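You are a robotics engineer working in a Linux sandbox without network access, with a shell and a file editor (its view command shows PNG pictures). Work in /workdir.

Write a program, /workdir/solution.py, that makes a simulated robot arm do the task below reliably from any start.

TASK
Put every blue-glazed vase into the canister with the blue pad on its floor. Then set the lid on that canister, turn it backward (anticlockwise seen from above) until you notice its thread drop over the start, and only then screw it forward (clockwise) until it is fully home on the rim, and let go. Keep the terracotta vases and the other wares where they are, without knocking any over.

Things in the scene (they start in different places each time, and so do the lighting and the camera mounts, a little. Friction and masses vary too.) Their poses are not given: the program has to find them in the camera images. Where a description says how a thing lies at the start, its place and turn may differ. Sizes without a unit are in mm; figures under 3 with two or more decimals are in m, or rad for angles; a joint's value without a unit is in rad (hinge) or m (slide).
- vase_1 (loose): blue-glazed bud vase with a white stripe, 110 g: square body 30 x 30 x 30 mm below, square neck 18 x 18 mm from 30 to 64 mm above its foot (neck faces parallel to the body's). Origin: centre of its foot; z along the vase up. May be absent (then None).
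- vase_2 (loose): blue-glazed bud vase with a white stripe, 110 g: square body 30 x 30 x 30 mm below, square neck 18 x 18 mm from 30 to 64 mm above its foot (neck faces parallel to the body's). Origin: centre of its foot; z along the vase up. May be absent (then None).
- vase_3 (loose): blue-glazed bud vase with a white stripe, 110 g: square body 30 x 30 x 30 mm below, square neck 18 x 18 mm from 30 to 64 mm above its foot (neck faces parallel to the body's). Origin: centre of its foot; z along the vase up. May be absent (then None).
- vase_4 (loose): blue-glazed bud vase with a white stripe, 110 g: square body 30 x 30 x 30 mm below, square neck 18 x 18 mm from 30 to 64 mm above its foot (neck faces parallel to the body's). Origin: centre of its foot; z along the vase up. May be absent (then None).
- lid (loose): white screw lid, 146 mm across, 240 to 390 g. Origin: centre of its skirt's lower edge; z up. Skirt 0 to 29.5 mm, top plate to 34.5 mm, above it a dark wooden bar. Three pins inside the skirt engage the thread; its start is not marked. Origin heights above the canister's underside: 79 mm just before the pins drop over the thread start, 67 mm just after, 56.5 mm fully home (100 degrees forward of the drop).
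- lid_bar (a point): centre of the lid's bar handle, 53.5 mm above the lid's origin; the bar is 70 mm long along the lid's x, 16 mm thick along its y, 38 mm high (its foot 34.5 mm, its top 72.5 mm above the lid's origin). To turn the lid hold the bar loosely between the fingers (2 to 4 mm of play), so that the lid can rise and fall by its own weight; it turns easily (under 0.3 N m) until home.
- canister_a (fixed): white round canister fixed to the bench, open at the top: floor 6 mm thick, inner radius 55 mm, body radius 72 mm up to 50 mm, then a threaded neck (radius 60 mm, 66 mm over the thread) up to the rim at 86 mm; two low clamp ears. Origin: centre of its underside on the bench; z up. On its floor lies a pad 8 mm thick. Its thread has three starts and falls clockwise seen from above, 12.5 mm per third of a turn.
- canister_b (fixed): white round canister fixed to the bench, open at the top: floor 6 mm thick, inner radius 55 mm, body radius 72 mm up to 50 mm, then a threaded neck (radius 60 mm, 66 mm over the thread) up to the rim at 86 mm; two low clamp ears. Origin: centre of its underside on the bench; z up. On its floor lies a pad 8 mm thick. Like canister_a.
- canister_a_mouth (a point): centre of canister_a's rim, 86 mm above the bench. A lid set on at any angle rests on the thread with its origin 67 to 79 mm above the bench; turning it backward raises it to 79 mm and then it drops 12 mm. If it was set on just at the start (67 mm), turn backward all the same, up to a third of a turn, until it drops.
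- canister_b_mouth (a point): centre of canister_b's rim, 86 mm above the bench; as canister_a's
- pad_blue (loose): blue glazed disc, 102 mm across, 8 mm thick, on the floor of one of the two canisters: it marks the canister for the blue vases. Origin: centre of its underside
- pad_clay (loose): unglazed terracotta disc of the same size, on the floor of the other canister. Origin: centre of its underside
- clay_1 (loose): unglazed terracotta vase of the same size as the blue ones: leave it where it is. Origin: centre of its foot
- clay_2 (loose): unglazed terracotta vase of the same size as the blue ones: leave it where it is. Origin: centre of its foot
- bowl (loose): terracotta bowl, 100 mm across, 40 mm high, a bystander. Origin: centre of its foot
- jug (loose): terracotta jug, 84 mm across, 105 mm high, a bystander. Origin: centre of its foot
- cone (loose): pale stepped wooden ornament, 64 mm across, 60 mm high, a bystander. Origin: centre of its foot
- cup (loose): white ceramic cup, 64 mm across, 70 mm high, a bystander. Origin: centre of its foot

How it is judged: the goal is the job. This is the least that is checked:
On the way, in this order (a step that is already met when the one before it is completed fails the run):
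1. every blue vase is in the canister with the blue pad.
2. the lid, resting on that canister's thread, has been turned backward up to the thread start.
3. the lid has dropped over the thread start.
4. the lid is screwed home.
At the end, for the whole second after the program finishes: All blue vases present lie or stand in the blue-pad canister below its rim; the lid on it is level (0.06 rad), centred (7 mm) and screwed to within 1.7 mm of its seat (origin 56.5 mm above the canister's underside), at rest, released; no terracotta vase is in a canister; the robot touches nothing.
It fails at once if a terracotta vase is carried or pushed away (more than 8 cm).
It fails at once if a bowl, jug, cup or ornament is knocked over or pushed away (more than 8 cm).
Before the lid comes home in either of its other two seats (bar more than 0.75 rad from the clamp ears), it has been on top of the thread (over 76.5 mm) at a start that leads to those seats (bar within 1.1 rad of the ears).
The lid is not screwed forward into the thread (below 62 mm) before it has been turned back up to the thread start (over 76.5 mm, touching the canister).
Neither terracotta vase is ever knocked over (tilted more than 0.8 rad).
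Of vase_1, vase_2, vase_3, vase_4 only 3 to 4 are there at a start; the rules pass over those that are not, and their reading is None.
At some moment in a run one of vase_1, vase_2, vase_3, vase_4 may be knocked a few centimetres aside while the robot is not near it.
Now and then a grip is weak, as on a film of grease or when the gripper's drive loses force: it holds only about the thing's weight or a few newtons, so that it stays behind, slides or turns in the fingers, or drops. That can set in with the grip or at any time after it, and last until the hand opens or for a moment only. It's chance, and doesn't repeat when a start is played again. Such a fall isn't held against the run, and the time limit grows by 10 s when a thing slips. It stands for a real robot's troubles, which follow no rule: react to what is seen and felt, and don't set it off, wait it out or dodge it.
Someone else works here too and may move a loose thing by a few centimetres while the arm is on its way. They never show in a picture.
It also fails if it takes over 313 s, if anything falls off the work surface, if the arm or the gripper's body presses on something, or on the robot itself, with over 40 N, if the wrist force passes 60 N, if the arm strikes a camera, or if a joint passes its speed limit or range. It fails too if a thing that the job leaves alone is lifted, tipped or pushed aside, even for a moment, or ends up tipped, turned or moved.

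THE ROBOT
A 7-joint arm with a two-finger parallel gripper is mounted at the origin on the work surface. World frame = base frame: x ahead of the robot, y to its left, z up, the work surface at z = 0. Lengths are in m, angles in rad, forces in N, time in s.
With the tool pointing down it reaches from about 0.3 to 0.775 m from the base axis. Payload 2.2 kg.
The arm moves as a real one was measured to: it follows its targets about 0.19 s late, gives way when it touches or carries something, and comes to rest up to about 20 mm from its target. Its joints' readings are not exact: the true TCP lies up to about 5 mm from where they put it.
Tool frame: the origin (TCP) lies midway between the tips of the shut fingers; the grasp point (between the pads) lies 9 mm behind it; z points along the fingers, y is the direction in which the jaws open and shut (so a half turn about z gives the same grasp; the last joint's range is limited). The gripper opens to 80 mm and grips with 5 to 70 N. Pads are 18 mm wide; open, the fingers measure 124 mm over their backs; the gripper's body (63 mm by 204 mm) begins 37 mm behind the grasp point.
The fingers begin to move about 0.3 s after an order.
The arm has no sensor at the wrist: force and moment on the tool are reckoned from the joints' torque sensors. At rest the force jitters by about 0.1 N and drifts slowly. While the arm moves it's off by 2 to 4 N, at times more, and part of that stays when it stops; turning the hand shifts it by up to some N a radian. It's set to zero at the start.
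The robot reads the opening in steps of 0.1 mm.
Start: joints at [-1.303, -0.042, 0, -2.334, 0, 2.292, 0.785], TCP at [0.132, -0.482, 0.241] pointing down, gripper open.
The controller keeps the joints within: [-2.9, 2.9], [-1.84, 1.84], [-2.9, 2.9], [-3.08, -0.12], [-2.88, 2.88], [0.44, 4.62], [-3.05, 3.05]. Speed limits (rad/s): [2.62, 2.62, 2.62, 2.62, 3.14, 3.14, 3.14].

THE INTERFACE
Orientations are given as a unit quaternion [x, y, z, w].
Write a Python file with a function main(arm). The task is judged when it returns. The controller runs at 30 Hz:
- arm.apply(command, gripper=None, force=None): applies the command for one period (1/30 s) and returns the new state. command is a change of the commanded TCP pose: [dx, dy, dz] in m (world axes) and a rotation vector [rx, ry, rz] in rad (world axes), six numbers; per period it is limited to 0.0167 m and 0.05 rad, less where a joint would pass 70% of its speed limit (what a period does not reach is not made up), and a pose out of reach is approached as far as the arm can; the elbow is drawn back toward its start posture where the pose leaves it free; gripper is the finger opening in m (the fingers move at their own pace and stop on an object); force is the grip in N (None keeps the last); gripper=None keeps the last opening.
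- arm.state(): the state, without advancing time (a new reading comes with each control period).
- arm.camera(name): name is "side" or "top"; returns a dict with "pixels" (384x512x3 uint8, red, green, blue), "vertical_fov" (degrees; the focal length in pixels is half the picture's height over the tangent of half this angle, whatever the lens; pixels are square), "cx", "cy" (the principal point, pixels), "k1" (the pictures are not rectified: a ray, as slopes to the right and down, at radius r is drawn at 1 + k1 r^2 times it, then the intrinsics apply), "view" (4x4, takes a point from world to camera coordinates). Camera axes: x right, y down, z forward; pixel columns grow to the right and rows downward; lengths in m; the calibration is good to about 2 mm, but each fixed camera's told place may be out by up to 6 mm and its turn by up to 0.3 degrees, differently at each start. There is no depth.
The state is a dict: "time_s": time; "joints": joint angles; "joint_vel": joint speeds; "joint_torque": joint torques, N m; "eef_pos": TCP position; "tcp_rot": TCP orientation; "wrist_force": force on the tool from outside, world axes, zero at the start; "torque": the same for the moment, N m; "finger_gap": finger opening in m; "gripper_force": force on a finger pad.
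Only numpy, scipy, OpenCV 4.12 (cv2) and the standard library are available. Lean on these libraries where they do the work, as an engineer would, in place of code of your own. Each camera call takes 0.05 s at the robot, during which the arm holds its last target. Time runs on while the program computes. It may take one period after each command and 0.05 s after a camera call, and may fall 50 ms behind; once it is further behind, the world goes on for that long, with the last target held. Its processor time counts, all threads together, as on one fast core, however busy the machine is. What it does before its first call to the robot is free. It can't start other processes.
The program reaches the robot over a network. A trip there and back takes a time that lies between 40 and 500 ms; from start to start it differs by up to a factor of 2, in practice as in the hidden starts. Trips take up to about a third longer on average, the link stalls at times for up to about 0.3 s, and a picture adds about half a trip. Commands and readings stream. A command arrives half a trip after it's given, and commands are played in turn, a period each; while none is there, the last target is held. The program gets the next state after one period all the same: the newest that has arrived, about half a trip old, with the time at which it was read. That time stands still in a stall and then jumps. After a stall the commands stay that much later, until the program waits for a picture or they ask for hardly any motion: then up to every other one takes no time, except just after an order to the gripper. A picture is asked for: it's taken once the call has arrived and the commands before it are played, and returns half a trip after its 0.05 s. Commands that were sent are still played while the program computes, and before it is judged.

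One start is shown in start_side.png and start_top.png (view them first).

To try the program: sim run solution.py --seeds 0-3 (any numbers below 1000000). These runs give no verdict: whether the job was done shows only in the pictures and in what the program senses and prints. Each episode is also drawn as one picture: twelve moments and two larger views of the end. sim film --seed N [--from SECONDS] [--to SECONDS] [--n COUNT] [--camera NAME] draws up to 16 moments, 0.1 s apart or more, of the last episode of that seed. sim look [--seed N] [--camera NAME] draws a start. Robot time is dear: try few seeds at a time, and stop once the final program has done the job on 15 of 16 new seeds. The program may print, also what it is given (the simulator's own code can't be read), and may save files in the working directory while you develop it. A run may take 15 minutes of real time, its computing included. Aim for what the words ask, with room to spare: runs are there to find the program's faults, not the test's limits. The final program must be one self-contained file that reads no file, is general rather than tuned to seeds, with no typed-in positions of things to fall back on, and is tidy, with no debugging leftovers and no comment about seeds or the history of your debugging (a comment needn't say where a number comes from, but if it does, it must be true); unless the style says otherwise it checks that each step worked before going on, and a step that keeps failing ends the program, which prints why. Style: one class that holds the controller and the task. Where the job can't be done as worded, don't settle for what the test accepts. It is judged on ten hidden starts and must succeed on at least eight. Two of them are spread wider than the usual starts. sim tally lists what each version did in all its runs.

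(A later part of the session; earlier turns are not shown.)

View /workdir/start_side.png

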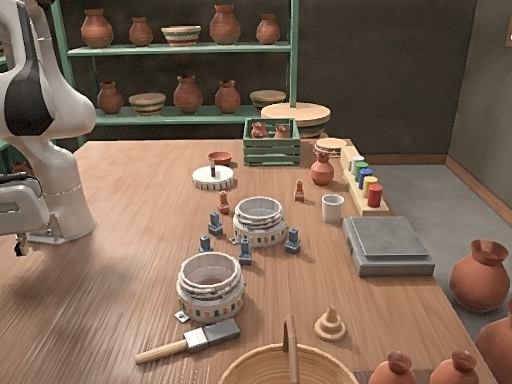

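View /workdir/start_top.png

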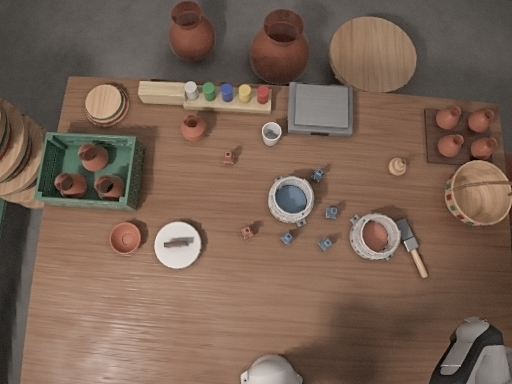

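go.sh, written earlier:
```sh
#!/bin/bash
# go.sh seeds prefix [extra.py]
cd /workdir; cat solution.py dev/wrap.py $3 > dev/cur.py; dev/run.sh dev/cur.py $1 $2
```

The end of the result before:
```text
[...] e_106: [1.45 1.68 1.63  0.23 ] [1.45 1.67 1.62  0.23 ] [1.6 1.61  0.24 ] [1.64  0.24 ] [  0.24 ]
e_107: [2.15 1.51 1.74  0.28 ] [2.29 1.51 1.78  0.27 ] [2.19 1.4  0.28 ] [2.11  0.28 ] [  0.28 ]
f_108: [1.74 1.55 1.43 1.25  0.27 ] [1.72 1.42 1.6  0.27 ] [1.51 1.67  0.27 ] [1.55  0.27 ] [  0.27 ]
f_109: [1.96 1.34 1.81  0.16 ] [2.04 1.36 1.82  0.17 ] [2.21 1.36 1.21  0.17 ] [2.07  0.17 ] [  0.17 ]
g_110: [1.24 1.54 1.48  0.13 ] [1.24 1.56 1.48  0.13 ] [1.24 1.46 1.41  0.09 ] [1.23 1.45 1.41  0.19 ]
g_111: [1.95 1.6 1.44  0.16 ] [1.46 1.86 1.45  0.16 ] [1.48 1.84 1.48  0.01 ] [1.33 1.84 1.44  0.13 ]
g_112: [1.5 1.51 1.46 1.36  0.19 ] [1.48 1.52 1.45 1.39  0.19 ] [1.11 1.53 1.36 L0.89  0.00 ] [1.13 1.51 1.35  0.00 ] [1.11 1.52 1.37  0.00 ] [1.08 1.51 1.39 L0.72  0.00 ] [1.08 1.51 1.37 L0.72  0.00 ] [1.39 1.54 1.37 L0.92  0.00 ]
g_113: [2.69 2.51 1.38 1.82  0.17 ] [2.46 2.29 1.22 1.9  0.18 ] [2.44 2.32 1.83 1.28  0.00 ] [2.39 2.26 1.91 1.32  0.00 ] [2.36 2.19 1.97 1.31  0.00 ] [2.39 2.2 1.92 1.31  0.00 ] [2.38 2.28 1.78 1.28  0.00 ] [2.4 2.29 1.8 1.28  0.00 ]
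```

```bash
cd /workdir && wc solution.py && cat -n solution.py | sed -n 1,480p
```

```bash
cd /workdir && cat -n solution.py | sed -n 481,1100p
```

```bash
cd /workdir && cat dev/t9.py dev/go.sh; ls dev data; sim tally
```

```text
  975  5858 48997 solution.py
     1	"""Pack the blue vases into the canister with the blue pad and screw the lid on.
     2	
     3	The top camera finds the things; spreading the fingers inside the two fixed canisters ties its
     4	picture to the arm's own coordinates.  The side camera watches the lid's height on the thread.
     5	Lengths are in m, angles in rad.  A hand pose is (x, y, z, yaw) with the fingers pointing down;
     6	the jaws move at right angles to the yaw.
     7	"""
     8	from collections import deque
     9	from types import SimpleNamespace
    10	
    11	import cv2
    12	import numpy as np
    13	from scipy import ndimage, optimize
    14	from scipy.spatial.transform import Rotation
    15	
    16	# The things.
    17	VASE_BODY, VASE_NECK, VASE_HEIGHT = 0.030, 0.018, 0.064
    18	LID_RADIUS, LID_PLATE = 0.073, 0.0345
    19	RIB_COUNT, RIB_MIDDLE, RIB_LENGTH = 20, 0.0145, 0.023  # the dark ribs on the lid's skirt
    20	BAR_LENGTH, BAR_WIDTH = 0.070, 0.016
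    21	RIM, PAD_TOP = 0.086, 0.014
    22	CANISTER_RINGS = ((0.072, 0.0), (0.072, 0.050), (0.064, 0.078), (0.060, RIM))  # radius, height
    23	LID_RINGS = ((LID_RADIUS, 0.0), (LID_RADIUS, LID_PLATE))
    24	THREAD_TOP, THREAD_LOW, THREAD_HOME = 0.079, 0.067, 0.0565  # heights of the lid's origin
    25	SLOPE = 0.0125 / (2 * np.pi / 3)  # rise of the thread per radian
    26	
    27	# The arm: link offsets and twists, and an approximate model of its springs and dry friction.
    28	PERIOD = 1 / 30
    29	LINKS = ((0, 0.333, 0), (0, 0, -1), (0, 0.316, 1), (0.0825, 0, 1), (-0.0825, 0.384, -1), (0, 0, 1), (0.088, 0, 1))
    30	FLANGE, TOOL = 0.107, 0.2196
    31	JOINT_SPRING = np.diag([40.0, 30, 50, 25, 35, 25, 10])
    32	FLANGE_SPRING = np.diag([400.0] * 3 + [15.0] * 3)
    33	FRICTION_PUSH = np.array([0.3, 0.75, 0.2, 0.55, 0.18, 0.5, 0.22])  # N m, less than each joint's friction
    34	TRIM_RANGE = np.array([0.015] * 3 + [0.06] * 3)
    35	POSE_WEIGHT = np.array([1, 1, 1, 0.1])
    36	REACH = 0.29, 0.78
    37	WRIST_RANGE = 2.8  # the last joint is kept within this
    38	
    39	# How the job is done.
    40	LOOKOUT = np.array([0.25, -0.28]), 0.20, -0.5  # here the arm hides nothing from either camera
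    41	TRAVEL_Z, HOVER_Z = 0.175, 0.110
    42	NECK_GRIP_Z, BODY_GRIP_Z, BAR_GRIP_Z, BAR_TURN_Z = 0.049, 0.017, 0.052, 0.045  # fingertips above a thing's foot
    43	DEEPEST_Z = 0.052  # fingertips in a canister, with the gripper's body clear of the rim
    44	BODY_GRIP_SHIFT = 0.006  # a lying vase is gripped this far from its body's centre, towards the neck
    45	SLOT_RADIUS = 0.033  # a vase's distance from the canister's axis
    46	LOOSE_GAP = BAR_WIDTH + 0.0028
    47	SWEEP_FROM, SWEEP = 0.0755, 1.25  # from this height on, one sweep of this angle passes the thread start
    48	GRIP_FORCE = 55
    49	TRIES = 4
    50	
    51	# The part of the bench that is searched, as a raster.
    52	CELL = 0.002
    53	BENCH = np.stack(np.meshgrid(np.arange(0.18, 0.88, CELL), np.arange(-0.60, 0.60, CELL), indexing="ij"), -1)
    54	COLOUR_BLUR = 1.3  # px: the cameras resolve colour less finely than brightness
    55	
    56	
    57	# ---------------------------------------------------------------- geometry
    58	
    59	def heading(angle):
    60	    return np.stack([np.cos(angle), np.sin(angle)], -1)
    61	
    62	
    63	def bearing(xy):
    64	    return np.arctan2(xy[1], xy[0])
    65	
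    66	
    67	def distance(a, b):
    68	    return np.linalg.norm(np.subtract(a, b), axis=-1)
    69	
    70	
    71	def at_height(xy, z):
    72	    xy = np.asarray(xy, float)
    73	    return np.concatenate([xy, np.broadcast_to(z, xy.shape[:-1])[..., None]], -1)
    74	
    75	
    76	def wrap(angle, period):
    77	    return (angle + period / 2) % period - period / 2
    78	
    79	
    80	def patch(xy, yaw, along, across):
    81	    """Grid of bench points at the given offsets along and across a heading."""
    82	    a, b = np.meshgrid(along, across)
    83	    return xy + a[..., None] * heading(yaw) + b[..., None] * heading(yaw + np.pi / 2)
    84	
    85	
    86	def curve(start, end, bow, share):
    87	    """Points on a path from start to end that bulges sideways by the vector bow."""
    88	    share = np.asarray(share)[..., None]
    89	    return start + share * (end - start) + 4 * share * (1 - share) * bow
    90	
    91	
    92	def tool_rotation(yaw):
    93	    return Rotation.from_euler("ZX", [yaw, np.pi])
    94	
    95	
    96	def jacobians(joints):
    97	    """The arm's Jacobians at the TCP and at the flange."""
    98	    frame, axes, origins = np.eye(4), [], []
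    99	    for (a, d, twist), angle in zip(LINKS, joints):
   100	        ca, sa, c, s = 1 - abs(twist), twist, np.cos(angle), np.sin(angle)
   101	        frame = frame @ [[c, -s, 0, a], [s * ca, c * ca, -sa, -d * sa], [s * sa, c * sa, ca, d * ca], [0, 0, 0, 1]]
   102	        axes.append(frame[:3, 2])
   103	        origins.append(frame[:3, 3])
   104	    return [np.hstack([np.cross(axes, origins[-1] + reach * axes[-1] - origins), axes]).T for reach in (TOOL, FLANGE)]
   105	
   106	
   107	def box_faces(size, z0, z1):
   108	    """Corners (6 x 4 x 3) and outward normals of an upright box."""
   109	    foot = np.array([[1, 1], [-1, 1], [-1, -1], [1, -1]]) * size / 2
   110	    low, high = at_height(foot, z0), at_height(foot, z1)
   111	    sides = [[low[i - 1], low[i], high[i], high[i - 1]] for i in range(4)]
   112	    normals = [[1, 0, 0], [0, 1, 0], [-1, 0, 0], [0, -1, 0], [0, 0, 1], [0, 0, -1]]
   113	    return np.array(sides + [high, low]), np.array(normals, float)
   114	
   115	
   116	VASE_FACES, VASE_NORMALS = map(np.concatenate, zip(  # body, neck and dark mouth
   117	    box_faces(VASE_BODY, 0, VASE_BODY), box_faces(VASE_NECK, VASE_BODY, VASE_HEIGHT),
   118	    box_faces(VASE_NECK / 2, VASE_HEIGHT, VASE_HEIGHT)))
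   119	
   120	
   121	def vase_frame(xy, yaw, lying, floor):
   122	    """Rotation and origin of a vase whose body is centred over xy; a lying one's neck points along yaw."""
   123	    rot = Rotation.from_euler("ZY", [yaw, lying * np.pi / 2]).as_matrix()
   124	    return rot, at_height(xy, floor + VASE_BODY / 2) - rot[:, 2] * VASE_BODY / 2
   125	
   126	
   127	# ---------------------------------------------------------------- pictures
   128	
   129	def develop(shot):
   130	    """A picture's geometry, its brightness, and its colour as blue minus red (tint) and blue minus green."""
   131	    rgb = np.asarray(shot["pixels"], np.float32)
   132	    view = np.asarray(shot["view"], float)
   133	    grey = cv2.cvtColor(rgb, cv2.COLOR_RGB2GRAY)
   134	    level = cv2.GaussianBlur(grey, (0, 0), COLOUR_BLUR) + 5
   135	    blue = rgb[..., 2] - rgb[..., 0]
   136	    return SimpleNamespace(
   137	        rot=view[:3, :3], eye=-view[:3, :3].T @ view[:3, 3], k1=shot["k1"],
   138	        focal=len(rgb) / 2 / np.tan(np.radians(shot["vertical_fov"]) / 2), centre=np.array([shot["cx"], shot["cy"]]),
   139	        shade=np.log(grey + 10), blue=blue, tint=blue / level, violet=(rgb[..., 2] - rgb[..., 1]) / level)
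   140	
   141	
   142	def project(view, points):
   143	    local = (points - view.eye) @ view.rot.T
   144	    slope = local[..., :2] / local[..., 2:]
   145	    return view.centre + view.focal * slope * (1 + view.k1 * (slope ** 2).sum(-1, keepdims=True))
   146	
   147	
   148	def sample(plane, pixels):
   149	    return ndimage.map_coordinates(plane, [pixels[..., 1], pixels[..., 0]], order=1, mode="nearest")
   150	
   151	
   152	def plan_view(view, plane, z):
   153	    """A plane of a picture resampled onto the bench raster, true for things at height z."""
   154	    pixels = project(view, at_height(BENCH, z)).astype(np.float32)
   155	    return cv2.remap(plane, pixels, None, cv2.INTER_LINEAR, borderMode=cv2.BORDER_REPLICATE)
   156	
   157	
   158	def plan_at(plan, xy):
   159	    return sample(plan, ((xy - BENCH[0, 0]) / CELL)[..., ::-1])
   160	
   161	
   162	def ring_mean(plan, inner, outer):
   163	    n = int(outer / CELL)
   164	    radius = np.hypot(*np.mgrid[-n:n + 1, -n:n + 1]) * CELL
   165	    kernel = ((radius >= inner) & (radius <= outer)).astype(np.float32)
   166	    return cv2.filter2D(plan, -1, kernel / kernel.sum())
   167	
   168	
   169	def peaks(score, spacing, least):
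   170	    """Raster cells of the local maxima of a score within the arm's reach, best first."""
   171	    radius = np.linalg.norm(BENCH, axis=-1)
   172	    best = (score == ndimage.maximum_filter(score, int(spacing / CELL))) & (score > least)
   173	    cells = np.argwhere(best & (radius > REACH[0] - 0.02) & (radius < REACH[1] + 0.02))
   174	    return sorted(map(tuple, cells), key=lambda cell: -score[cell])
   175	
   176	
   177	def fit_round(view, xy, rings):
   178	    """Centre of a white round thing on the brown bench, and the share of its outline that fits."""
   179	    normals = heading(np.linspace(0, 2 * np.pi, 72, endpoint=False))
   180	    steps = np.arange(-4, 4.01, 0.25)
   181	
   182	    def outline(centre):
   183	        points = np.concatenate([project(view, at_height(centre + r * normals, z)) for r, z in rings])
   184	        return points[np.argmax(points @ normals.T, 0)]
   185	
   186	    for _ in range(3):
   187	        start = outline(xy)
   188	        colour = sample(view.blue, start[:, None] + steps[:, None] * normals[:, None])
   189	        fall = -ndimage.gaussian_filter1d(colour, 3, order=1, mode="nearest")
   190	        weight = np.maximum(fall - 0.6 * fall.max(1, keepdims=True), 1e-9)
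   191	        edge = (start * normals).sum(1) + weight @ steps / weight.sum(1)
   192	        fit = optimize.least_squares(lambda p: (outline(p[:2]) * normals).sum(1) + p[2] - edge,
   193	                                     [*xy, 0.0], loss="cauchy", f_scale=0.3, x_scale=[0.003, 0.003, 1])
   194	        xy = fit.x[:2]
   195	    return xy, np.mean(np.abs(fit.fun) < 0.7)
   196	
   197	
   198	def fit_circle(view, xy, z, bright, darker):
   199	    """Refine a centre so that the circle of one radius at height z is brighter than those of the others."""
   200	    around = heading(np.linspace(0, 2 * np.pi, 120, endpoint=False))
   201	    circles = np.array([bright, *darker])[:, None, None] * around
   202	
   203	    def dullness(centre):
   204	        shade = sample(view.shade, project(view, at_height(centre + circles, z)))
   205	        return np.tanh(2 * (shade[1:] - shade[0])).mean()
   206	
   207	    simplex = xy + np.r_[np.zeros((1, 2)), 0.0015 * np.eye(2)]
   208	    return optimize.minimize(dullness, xy, method="Nelder-Mead", options=dict(initial_simplex=simplex, xatol=5e-5)).x
   209	
   210	
   211	def find_rounds(view):
   212	    """Centres of the "blue" and the "clay" canister and of the "lid", as far as they are seen."""
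   213	    tint = plan_view(view, view.tint, 0.045)
   214	    bench = np.median(tint)
   215	    pale = np.clip((tint - bench) / -bench, 0, 0.7)
   216	    score = ring_mean(pale, 0.056, 0.070) - ring_mean(pale, 0.080, 0.092)
   217	    middle = (ring_mean(tint, 0.020, 0.036) - ring_mean(tint, 0.056, 0.066)) / -bench
   218	    found = {}
   219	    for cell in peaks(score, 0.12, 0.25):
   220	        name = "blue" if middle[cell] > 0.25 else "clay" if middle[cell] < -0.55 else "lid"
   221	        if name not in found:
   222	            xy, share = fit_round(view, BENCH[cell], LID_RINGS if name == "lid" else CANISTER_RINGS)
   223	            if share > 0.45:
   224	                top = (LID_PLATE, 0.0715, [0.0745]) if name == "lid" else (RIM, 0.0575, [0.0535, 0.0615])
   225	                found[name] = fit_circle(view, xy, *top)
   226	    return found
   227	
   228	
   229	def bar_angle(view, xy, foot):
   230	    """Heading of the dark brown bar on a lid whose origin is at xy and height foot; None if none shows."""
   231	    angles = np.radians(np.arange(180))
   232	    spots = np.array([patch(xy, a, np.linspace(-0.032, 0.032, 17), [-0.005, 0, 0.005]) for a in angles])
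   233	    pixels = np.concatenate([project(view, at_height(spots, foot + z)) for z in (0.045, 0.058, 0.070)], 1)
   234	    paleness = (sample(view.tint, pixels) + 0.3 * sample(view.shade, pixels)).mean((1, 2))
   235	    paleness = ndimage.gaussian_filter1d(paleness, 3, mode="wrap")
   236	    print("BAR %.2f" % (np.median(paleness) - paleness.min()), end=" ")
   237	    return angles[np.argmin(paleness)]
   238	
   239	
   240	def find_bar(view, z, near):
   241	    """Centre of the lid's bar, a dark strip between two white ones, near a place and supposed at height z."""
   242	    tint = plan_view(view, view.tint, z)
   243	    paleness = np.minimum(tint, -0.05) + 0.5 * plan_view(view, view.shade, z)
   244	    white = ((tint > 0.45 * np.median(tint)) & (tint < 0.06)).astype(np.float32)
   245	    offsets = np.moveaxis(np.mgrid[-25:26, -25:26], 0, -1) * CELL
   246	    score = np.zeros_like(tint)
   247	    for angle in np.arange(12) * np.pi / 12:
   248	        along, across = np.abs(offsets @ heading(angle)), offsets @ heading(angle + np.pi / 2)
   249	        bar, left, right = (((along < 0.034) & (np.abs(across - side) < 0.007)).astype(np.float32)
   250	                            for side in (0, 0.028, -0.028))
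   251	        flanks = [cv2.filter2D(paleness, -1, k / k.sum()) for k in (left, right)]
   252	        on_white = cv2.filter2D(white, -1, (left + right) / (left + right).sum()) > 0.8
   253	        score = np.maximum(score, (np.minimum(*flanks) - cv2.filter2D(paleness, -1, bar / bar.sum())) * on_white)
   254	    cells = peaks(score * np.clip(1 - (distance(BENCH, near) / 0.22) ** 2, 0, 1), 0.1, 0.1)
   255	    return BENCH[cells[0]] if cells else None
   256	
   257	
   258	def lid_height(view, xy, low, high):
   259	    """Height of the lid's origin, between low and high, by the band of ribs on the near side of its skirt."""
   260	    step = 0.0005
   261	    heights = np.arange(low - RIB_LENGTH, high + RIB_LENGTH, step)
   262	    angles = bearing(view.eye[:2] - xy) + np.linspace(-3, 3, 90, endpoint=False) * 2 * np.pi / RIB_COUNT
   263	    skirt = np.broadcast_to(xy + LID_RADIUS * heading(angles), (len(heights), len(angles), 2))
   264	    strip = sample(view.shade, project(view, at_height(skirt, heights[:, None] + RIB_MIDDLE)))
   265	    wave = np.clip(np.gradient(strip, axis=1), -0.15, 0.15) @ np.exp(1j * RIB_COUNT * angles)
   266	    band = ndimage.uniform_filter1d(wave, round(RIB_LENGTH / step))
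   267	    best = np.argmax(np.abs(band) * (heights > low) * (heights < high))
   268	    weight = np.clip(ndimage.gaussian_filter1d((wave / band[best]).real, 2) - 0.3, 0, 0.5)
   269	    return np.average(heights, weights=weight * (np.abs(heights - heights[best]) < 0.8 * RIB_LENGTH))
   270	
   271	
   272	def fit_vase(view, xy, lying, floor, neighbours=()):
   273	    """The pose of a box model of the vase that, with its neighbours, best explains the picture round xy."""
   274	    half, fine = 15, 4
   275	    size, faces = 2 * half + 1, len(VASE_FACES) + 1
   276	    corner = np.round(project(view, at_height(xy, floor + 0.025))).astype(int) - half
   277	    window = corner + np.mgrid[:size, :size][::-1].reshape(2, -1).T
   278	    shade, tint = sample(view.shade, window), sample(view.tint, window)
   279	    ground = np.c_[np.ones(len(window)), (window - corner) / half - 1]
   280	    coarse = np.arange(size * fine) // fine
   281	    pixel = (coarse[:, None] * size + coarse).ravel()
   282	
   283	    def draw(*pose):
   284	        """A vase's blurred outline, and the share of each pixel taken by the ground and by each face in view."""
   285	        rot, origin = vase_frame(*pose)
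   286	        corners = VASE_FACES @ rot.T + origin
   287	        seen = np.flatnonzero(((view.eye - corners[:, 0]) * (VASE_NORMALS @ rot.T)).sum(1) > 0)
   288	        polygons = np.round(((project(view, corners) - corner + 0.5) * fine - 0.5) * 16).astype(np.int32)
   289	        labels = np.zeros((size * fine, size * fine), np.uint8)
   290	        for face in seen if (view.eye - origin) @ rot[:, 2] > VASE_BODY else seen[::-1]:
   291	            cv2.fillConvexPoly(labels, polygons[face], int(face) + 1, shift=4)
   292	        cover = np.bincount(pixel * faces + labels.ravel(), minlength=size * size * faces).reshape(-1, faces) / fine ** 2
   293	        outline = cv2.GaussianBlur(1 - cover[:, 0].reshape(size, size), (0, 0), COLOUR_BLUR).reshape(-1, 1)
   294	        return outline, cover[:, :1], cover[:, seen + 1]
   295	
   296	    def unexplained(basis, values, scale):
   297	        weight = np.ones(len(values))
   298	        for _ in range(2):
   299	            weighted = basis.T * weight
   300	            rest = values - basis @ np.linalg.solve(weighted @ basis + 1e-3 * np.eye(len(weighted)), weighted @ values)
   301	            weight = 1 / (1 + (rest / scale) ** 2)
   302	        return -np.log(weight).sum()
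   303	
   304	    others = [draw(other.xy, other.yaw, other.lying, other.floor) for other in neighbours]
   305	
   306	    def misfit(pose):
   307	        outlines, bare, covers = zip(draw(xy + pose[:2], pose[2] * 100, lying, floor), *others)
   308	        return (unexplained(np.hstack([ground, *outlines]), tint, 0.06)
   309	                + unexplained(np.hstack([ground * np.prod(bare, 0), *covers]), shade, 0.15))
   310	
   311	    yaws = np.arange(16) * np.pi / 8 if lying else np.arange(6) * np.pi / 12
   312	    starts = sorted(np.c_[-0.004 * lying * heading(yaws), yaws / 100], key=misfit)
   313	    simplex = np.r_[np.zeros((1, 3)), 0.002 * np.eye(3)]
   314	    best = min((optimize.minimize(misfit, start, method="Nelder-Mead",
   315	                                  options=dict(initial_simplex=start + simplex, xatol=2e-4, fatol=1, maxfev=80))
   316	                for start in starts[:2 + lying]), key=lambda fit: fit.fun)
   317	    return SimpleNamespace(xy=xy + best.x[:2], yaw=best.x[2] * 100, lying=lying, floor=floor, misfit=best.fun)
   318	
   319	
   320	def find_vases(view, canisters, lid):
   321	    """The blue vases outside the first canister, standing or lying: on the bench, on the lid or in the second."""
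   322	    tint = plan_view(view, view.tint, 0.03)
   323	    core = ring_mean(tint, 0, 0.010)
   324	    violet = ring_mean(plan_view(view, view.violet, 0.03), 0, 0.010)
   325	    spots = []
   326	    for cell in peaks(core - ring_mean(tint, 0.026, 0.036), 0.03, 0.18):
   327	        xy, blueness, floor = BENCH[cell], core[cell] + violet[cell], 0.0
   328	        if distance(xy, canisters[1]) < 0.075:
   329	            floor = PAD_TOP
   330	        elif lid is not None and distance(xy, lid) < LID_RADIUS + 0.005:
   331	            floor = LID_PLATE
   332	        if blueness > (0.1 if floor else -0.08) and violet[cell] > -0.04 and distance(xy, canisters[0]) > 0.075:
   333	            spots.append((xy, blueness, fit_vase(view, xy, False, floor)))
   334	    vases = []
   335	    for xy, blueness, standing in spots:
   336	        if any(distance(xy, vase.xy + 0.017 * vase.lying * heading(vase.yaw)) < 0.024 for vase in vases):
   337	            continue
   338	        neighbours = [other for _, _, other in spots if 0.026 < distance(other.xy, standing.xy) < 0.07]
   339	        if neighbours:
   340	            standing = fit_vase(view, xy, False, standing.floor, neighbours)
   341	        lying = fit_vase(view, xy, True, standing.floor, neighbours)
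   342	        # Glare can wash the colour out; then only the shape tells a vase from something grey.
   343	        if blueness > 0.06 or standing.misfit < 0.87 * lying.misfit:
   344	            vases.append(lying if lying.misfit < 0.93 * standing.misfit else standing)
   345	            vases[-1].ratio = round(lying.misfit / standing.misfit, 2)
   346	    return vases
   347	
   348	
   349	def clutter_plan(view, spare=None):
   350	    """Where something stands on the bench, leaving out the vase spare; large terracotta or green things count more."""
   351	    tint, violet = (np.median(plan_view(view, plane, 0)) for plane in (view.tint, view.violet))
   352	    redness = cv2.GaussianBlur(view.violet - violet / tint * view.tint, (0, 0), 0.7)  # the hue's step from the bench's
   353	    thing = ((np.abs(redness) > 0.02) | (view.tint > 0.45 * tint)).astype(np.float32)
   354	    if spare is not None:
   355	        rot, origin = vase_frame(spare.xy, spare.yaw, spare.lying, spare.floor)
   356	        hull = cv2.convexHull(np.round(project(view, VASE_FACES.reshape(-1, 3) @ rot.T + origin)).astype(np.int32))
   357	        cv2.fillConvexPoly(thing, hull, 0)
   358	        cv2.polylines(thing, [hull], True, 0, 4)
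   359	    large = ring_mean(plan_view(view, (np.abs(redness + 0.025) > 0.065).astype(np.float32), 0.07), 0, 0.020) > 0.9
   360	    return plan_view(view, thing, 0.06) + 4 * ndimage.maximum_filter(large, 21)
   361	
   362	
   363	def crowding(clutter, xy, yaw, gap):
   364	    """How much clutter lies under the open fingers and under the gripper's body."""
   365	    backs = gap / 2 + np.linspace(0, 0.026, 8)
   366	    fingers = patch(xy, yaw, np.linspace(-0.014, 0.014, 8), np.r_[backs, -backs])
   367	    body = patch(xy, yaw, np.linspace(-0.036, 0.036, 13), np.linspace(-0.106, 0.106, 37))
   368	    return plan_at(clutter, fingers).mean(), plan_at(clutter, body).mean()
   369	
   370	
   371	def has_changed(before, after, xy, radius):
   372	    """Whether two side pictures differ where a thing of that radius stood at xy."""
   373	    across = heading(bearing(xy - before.eye[:2]) + np.pi / 2)
   374	    offsets, levels = np.meshgrid(np.arange(-radius - 0.012, radius + 0.012, CELL), np.arange(-0.02, 0.06, CELL))
   375	    pixels = project(before, at_height(xy + offsets[..., None] * across, levels))
   376	    return (np.abs(sample(before.tint, pixels) - sample(after.tint, pixels)) > 0.2).sum() * CELL ** 2 > 1.5e-4
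   377	
   378	
   379	class VasePacker:
   380	    """The arm's controller and the task.  A step that keeps failing raises RuntimeError."""
   381	
   382	    def __init__(self, arm):
   383	        self.arm = arm
   384	        self.state = arm.state()
   385	        self.sent = np.array(self.state["eef_pos"]), Rotation.from_quat(self.state["tcp_rot"])
   386	        self.goal = np.r_[self.sent[0], self.sent[1].as_euler("ZYX")[0]]
   387	        self.trail = deque([self.goal], maxlen=27)  # goals that the delayed readings may still belong to
   388	        self.readings = deque([self.state], maxlen=9)
   389	        self.trim = np.zeros(6)
   390	        self.servo = True
   391	        self.gap, self.force = None, None
   392	        self.seen = self.felt = None  # the blue and the clay canister, by camera and by touch
   393	        self.top = self.side = None  # the latest pictures taken from the lookout
   394	        self.left_at = None  # where the hand was before it last went to the lookout
   395	        self.doubted = None  # the last place where the side camera reported a change
   396	        self.grip_z = None  # the fingertips' height at the last grip
   397	        self.bias = 0.0  # the side camera's error in the lid's height
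   398	        self.slots = []  # free places in the canister, as (heading, radius) from its axis
   399	
   400	    # ------------------------------------------------------------ controller
   401	
   402	    def report(self, text):
   403	        print(f"{self.state['time_s']:6.1f} s  {text}")
   404	
   405	    def error(self, pose):
   406	        turn = tool_rotation(pose[3]) * Rotation.from_quat(self.state["tcp_rot"]).inv()
   407	        return np.r_[pose[:3] - self.state["eef_pos"], turn.as_rotvec()]
   408	
   409	    def mean(self, key):
   410	        return np.mean([reading[key] for reading in self.readings], 0)
   411	
   412	    def tick(self):
   413	        """One period: command the goal plus a push against the joints' friction and an integral trim."""
   414	        self.trail.append(self.goal)
   415	        push = self.trim
   416	        if self.servo:
   417	            ahead = self.error(self.goal)
   418	            behind = np.array(self.trail) - self.goal
   419	            fresh = len(self.readings) > 2 and self.state["time_s"] > self.readings[-3]["time_s"]
   420	            binding = self.gap == LOOSE_GAP and self.state["gripper_force"] > 1.0
   421	            if fresh and not binding and np.linalg.norm(behind[0] * POSE_WEIGHT) < 0.06:
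   422	                # Measuring from the nearest recent goal keeps the mere lag out of the integral.
   423	                nearest = np.argmin(np.linalg.norm((behind + ahead[[0, 1, 2, 5]]) * POSE_WEIGHT, axis=1))
   424	                miss = np.clip(self.error(self.trail[nearest]), -TRIM_RANGE / 3, TRIM_RANGE / 3)
   425	                self.trim = np.clip(self.trim + 1.3 * PERIOD * miss, -TRIM_RANGE, TRIM_RANGE)
   426	            tool, flange = jacobians(self.state["joints"])
   427	            torque = FRICTION_PUSH * np.clip(np.linalg.pinv(tool) @ ahead / 0.002, -1, 1)
   428	            push = self.trim + tool @ np.linalg.solve(JOINT_SPRING + flange.T @ FLANGE_SPRING @ flange, torque)
   429	        shift = self.goal[:3] + push[:3] - self.sent[0]
   430	        turn = (Rotation.from_rotvec(push[3:]) * tool_rotation(self.goal[3]) * self.sent[1].inv()).as_rotvec()
   431	        shift *= 0.016 / max(np.linalg.norm(shift), 0.016)
   432	        turn *= 0.048 / max(np.linalg.norm(turn), 0.048)
   433	        self.sent = self.sent[0] + shift, Rotation.from_rotvec(turn) * self.sent[1]
   434	        self.state = self.arm.apply(np.r_[shift, turn], gripper=self.gap, force=self.force)
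   435	        self.readings.append(self.state)
   436	
   437	    def wait(self, seconds, stop=None):
   438	        """Hold the goal; False if the stop condition came true."""
   439	        for _ in range(round(seconds / PERIOD)):
   440	            self.tick()
   441	            if stop and stop():
   442	                return False
   443	        return True
   444	
   445	    def move(self, xy=None, z=None, yaw=None, speed=0.28, spin=0.85, bow=(0.0, 0.0), stop=None):
   446	        """Move the goal smoothly; False if the stop condition came true on the way."""
   447	        start = self.goal
   448	        end = np.r_[start[:2] if xy is None else xy, start[2] if z is None else z, start[3] if yaw is None else yaw]
   449	        length = np.hypot(distance(start[:3], end[:3]), 3 * np.linalg.norm(bow))
   450	        duration = 0.3 + 1.3 * max(length / speed, abs(end[3] - start[3]) / spin)
   451	        time = np.linspace(0, 1, round(duration / PERIOD) + 1)[1:]
   452	        for self.goal in curve(start, end, np.r_[bow, 0, 0], time ** 2 * (3 - 2 * time)):
   453	            self.tick()
   454	            if stop and stop():
   455	                return False
   456	        return True
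   457	
   458	    def settle(self, tolerance=0.0012, seconds=3.0, sink=0.0):
   459	        """Wait for the hand to arrive.  Up to sink below the goal will do: it spares the joints a reversal."""
   460	        lowest, calm = self.goal[2] - sink, 0
   461	        for _ in range(round(seconds / PERIOD)):
   462	            self.goal = np.r_[self.goal[:2], np.clip(self.state["eef_pos"][2], lowest, self.goal[2]), self.goal[3]]
   463	            self.tick()
   464	            miss = np.linalg.norm(self.error(self.goal) * [1, 1, 0.3, 0.07, 0.07, 0.04])
   465	            calm = calm + 1 if miss < tolerance else 0
   466	            if calm > 6:
   467	                return
   468	
   469	    def lower(self, z, xy=None, speed=0.045, limit=5.5, until=lambda: False):
   470	        """Go down until z or until something resists, and stay there; returns the height reached."""
   471	        unloaded, trim = self.mean("wrist_force")[2], self.trim
   472	
   473	        def resisted():
   474	            return min(r["wrist_force"][2] for r in list(self.readings)[-2:]) > unloaded + limit or until()
   475	
   476	        if self.move(xy, z, speed=speed, stop=resisted):
   477	            self.wait(1.5, lambda: resisted() or self.state["eef_pos"][2] < z + 0.002)
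   478	        if resisted():
   479	            self.goal = np.r_[self.goal[:2], self.state["eef_pos"][2], self.goal[3]]
   480	            self.trim = np.r_[self.trim[:2], trim[2], self.trim[3:]]
```

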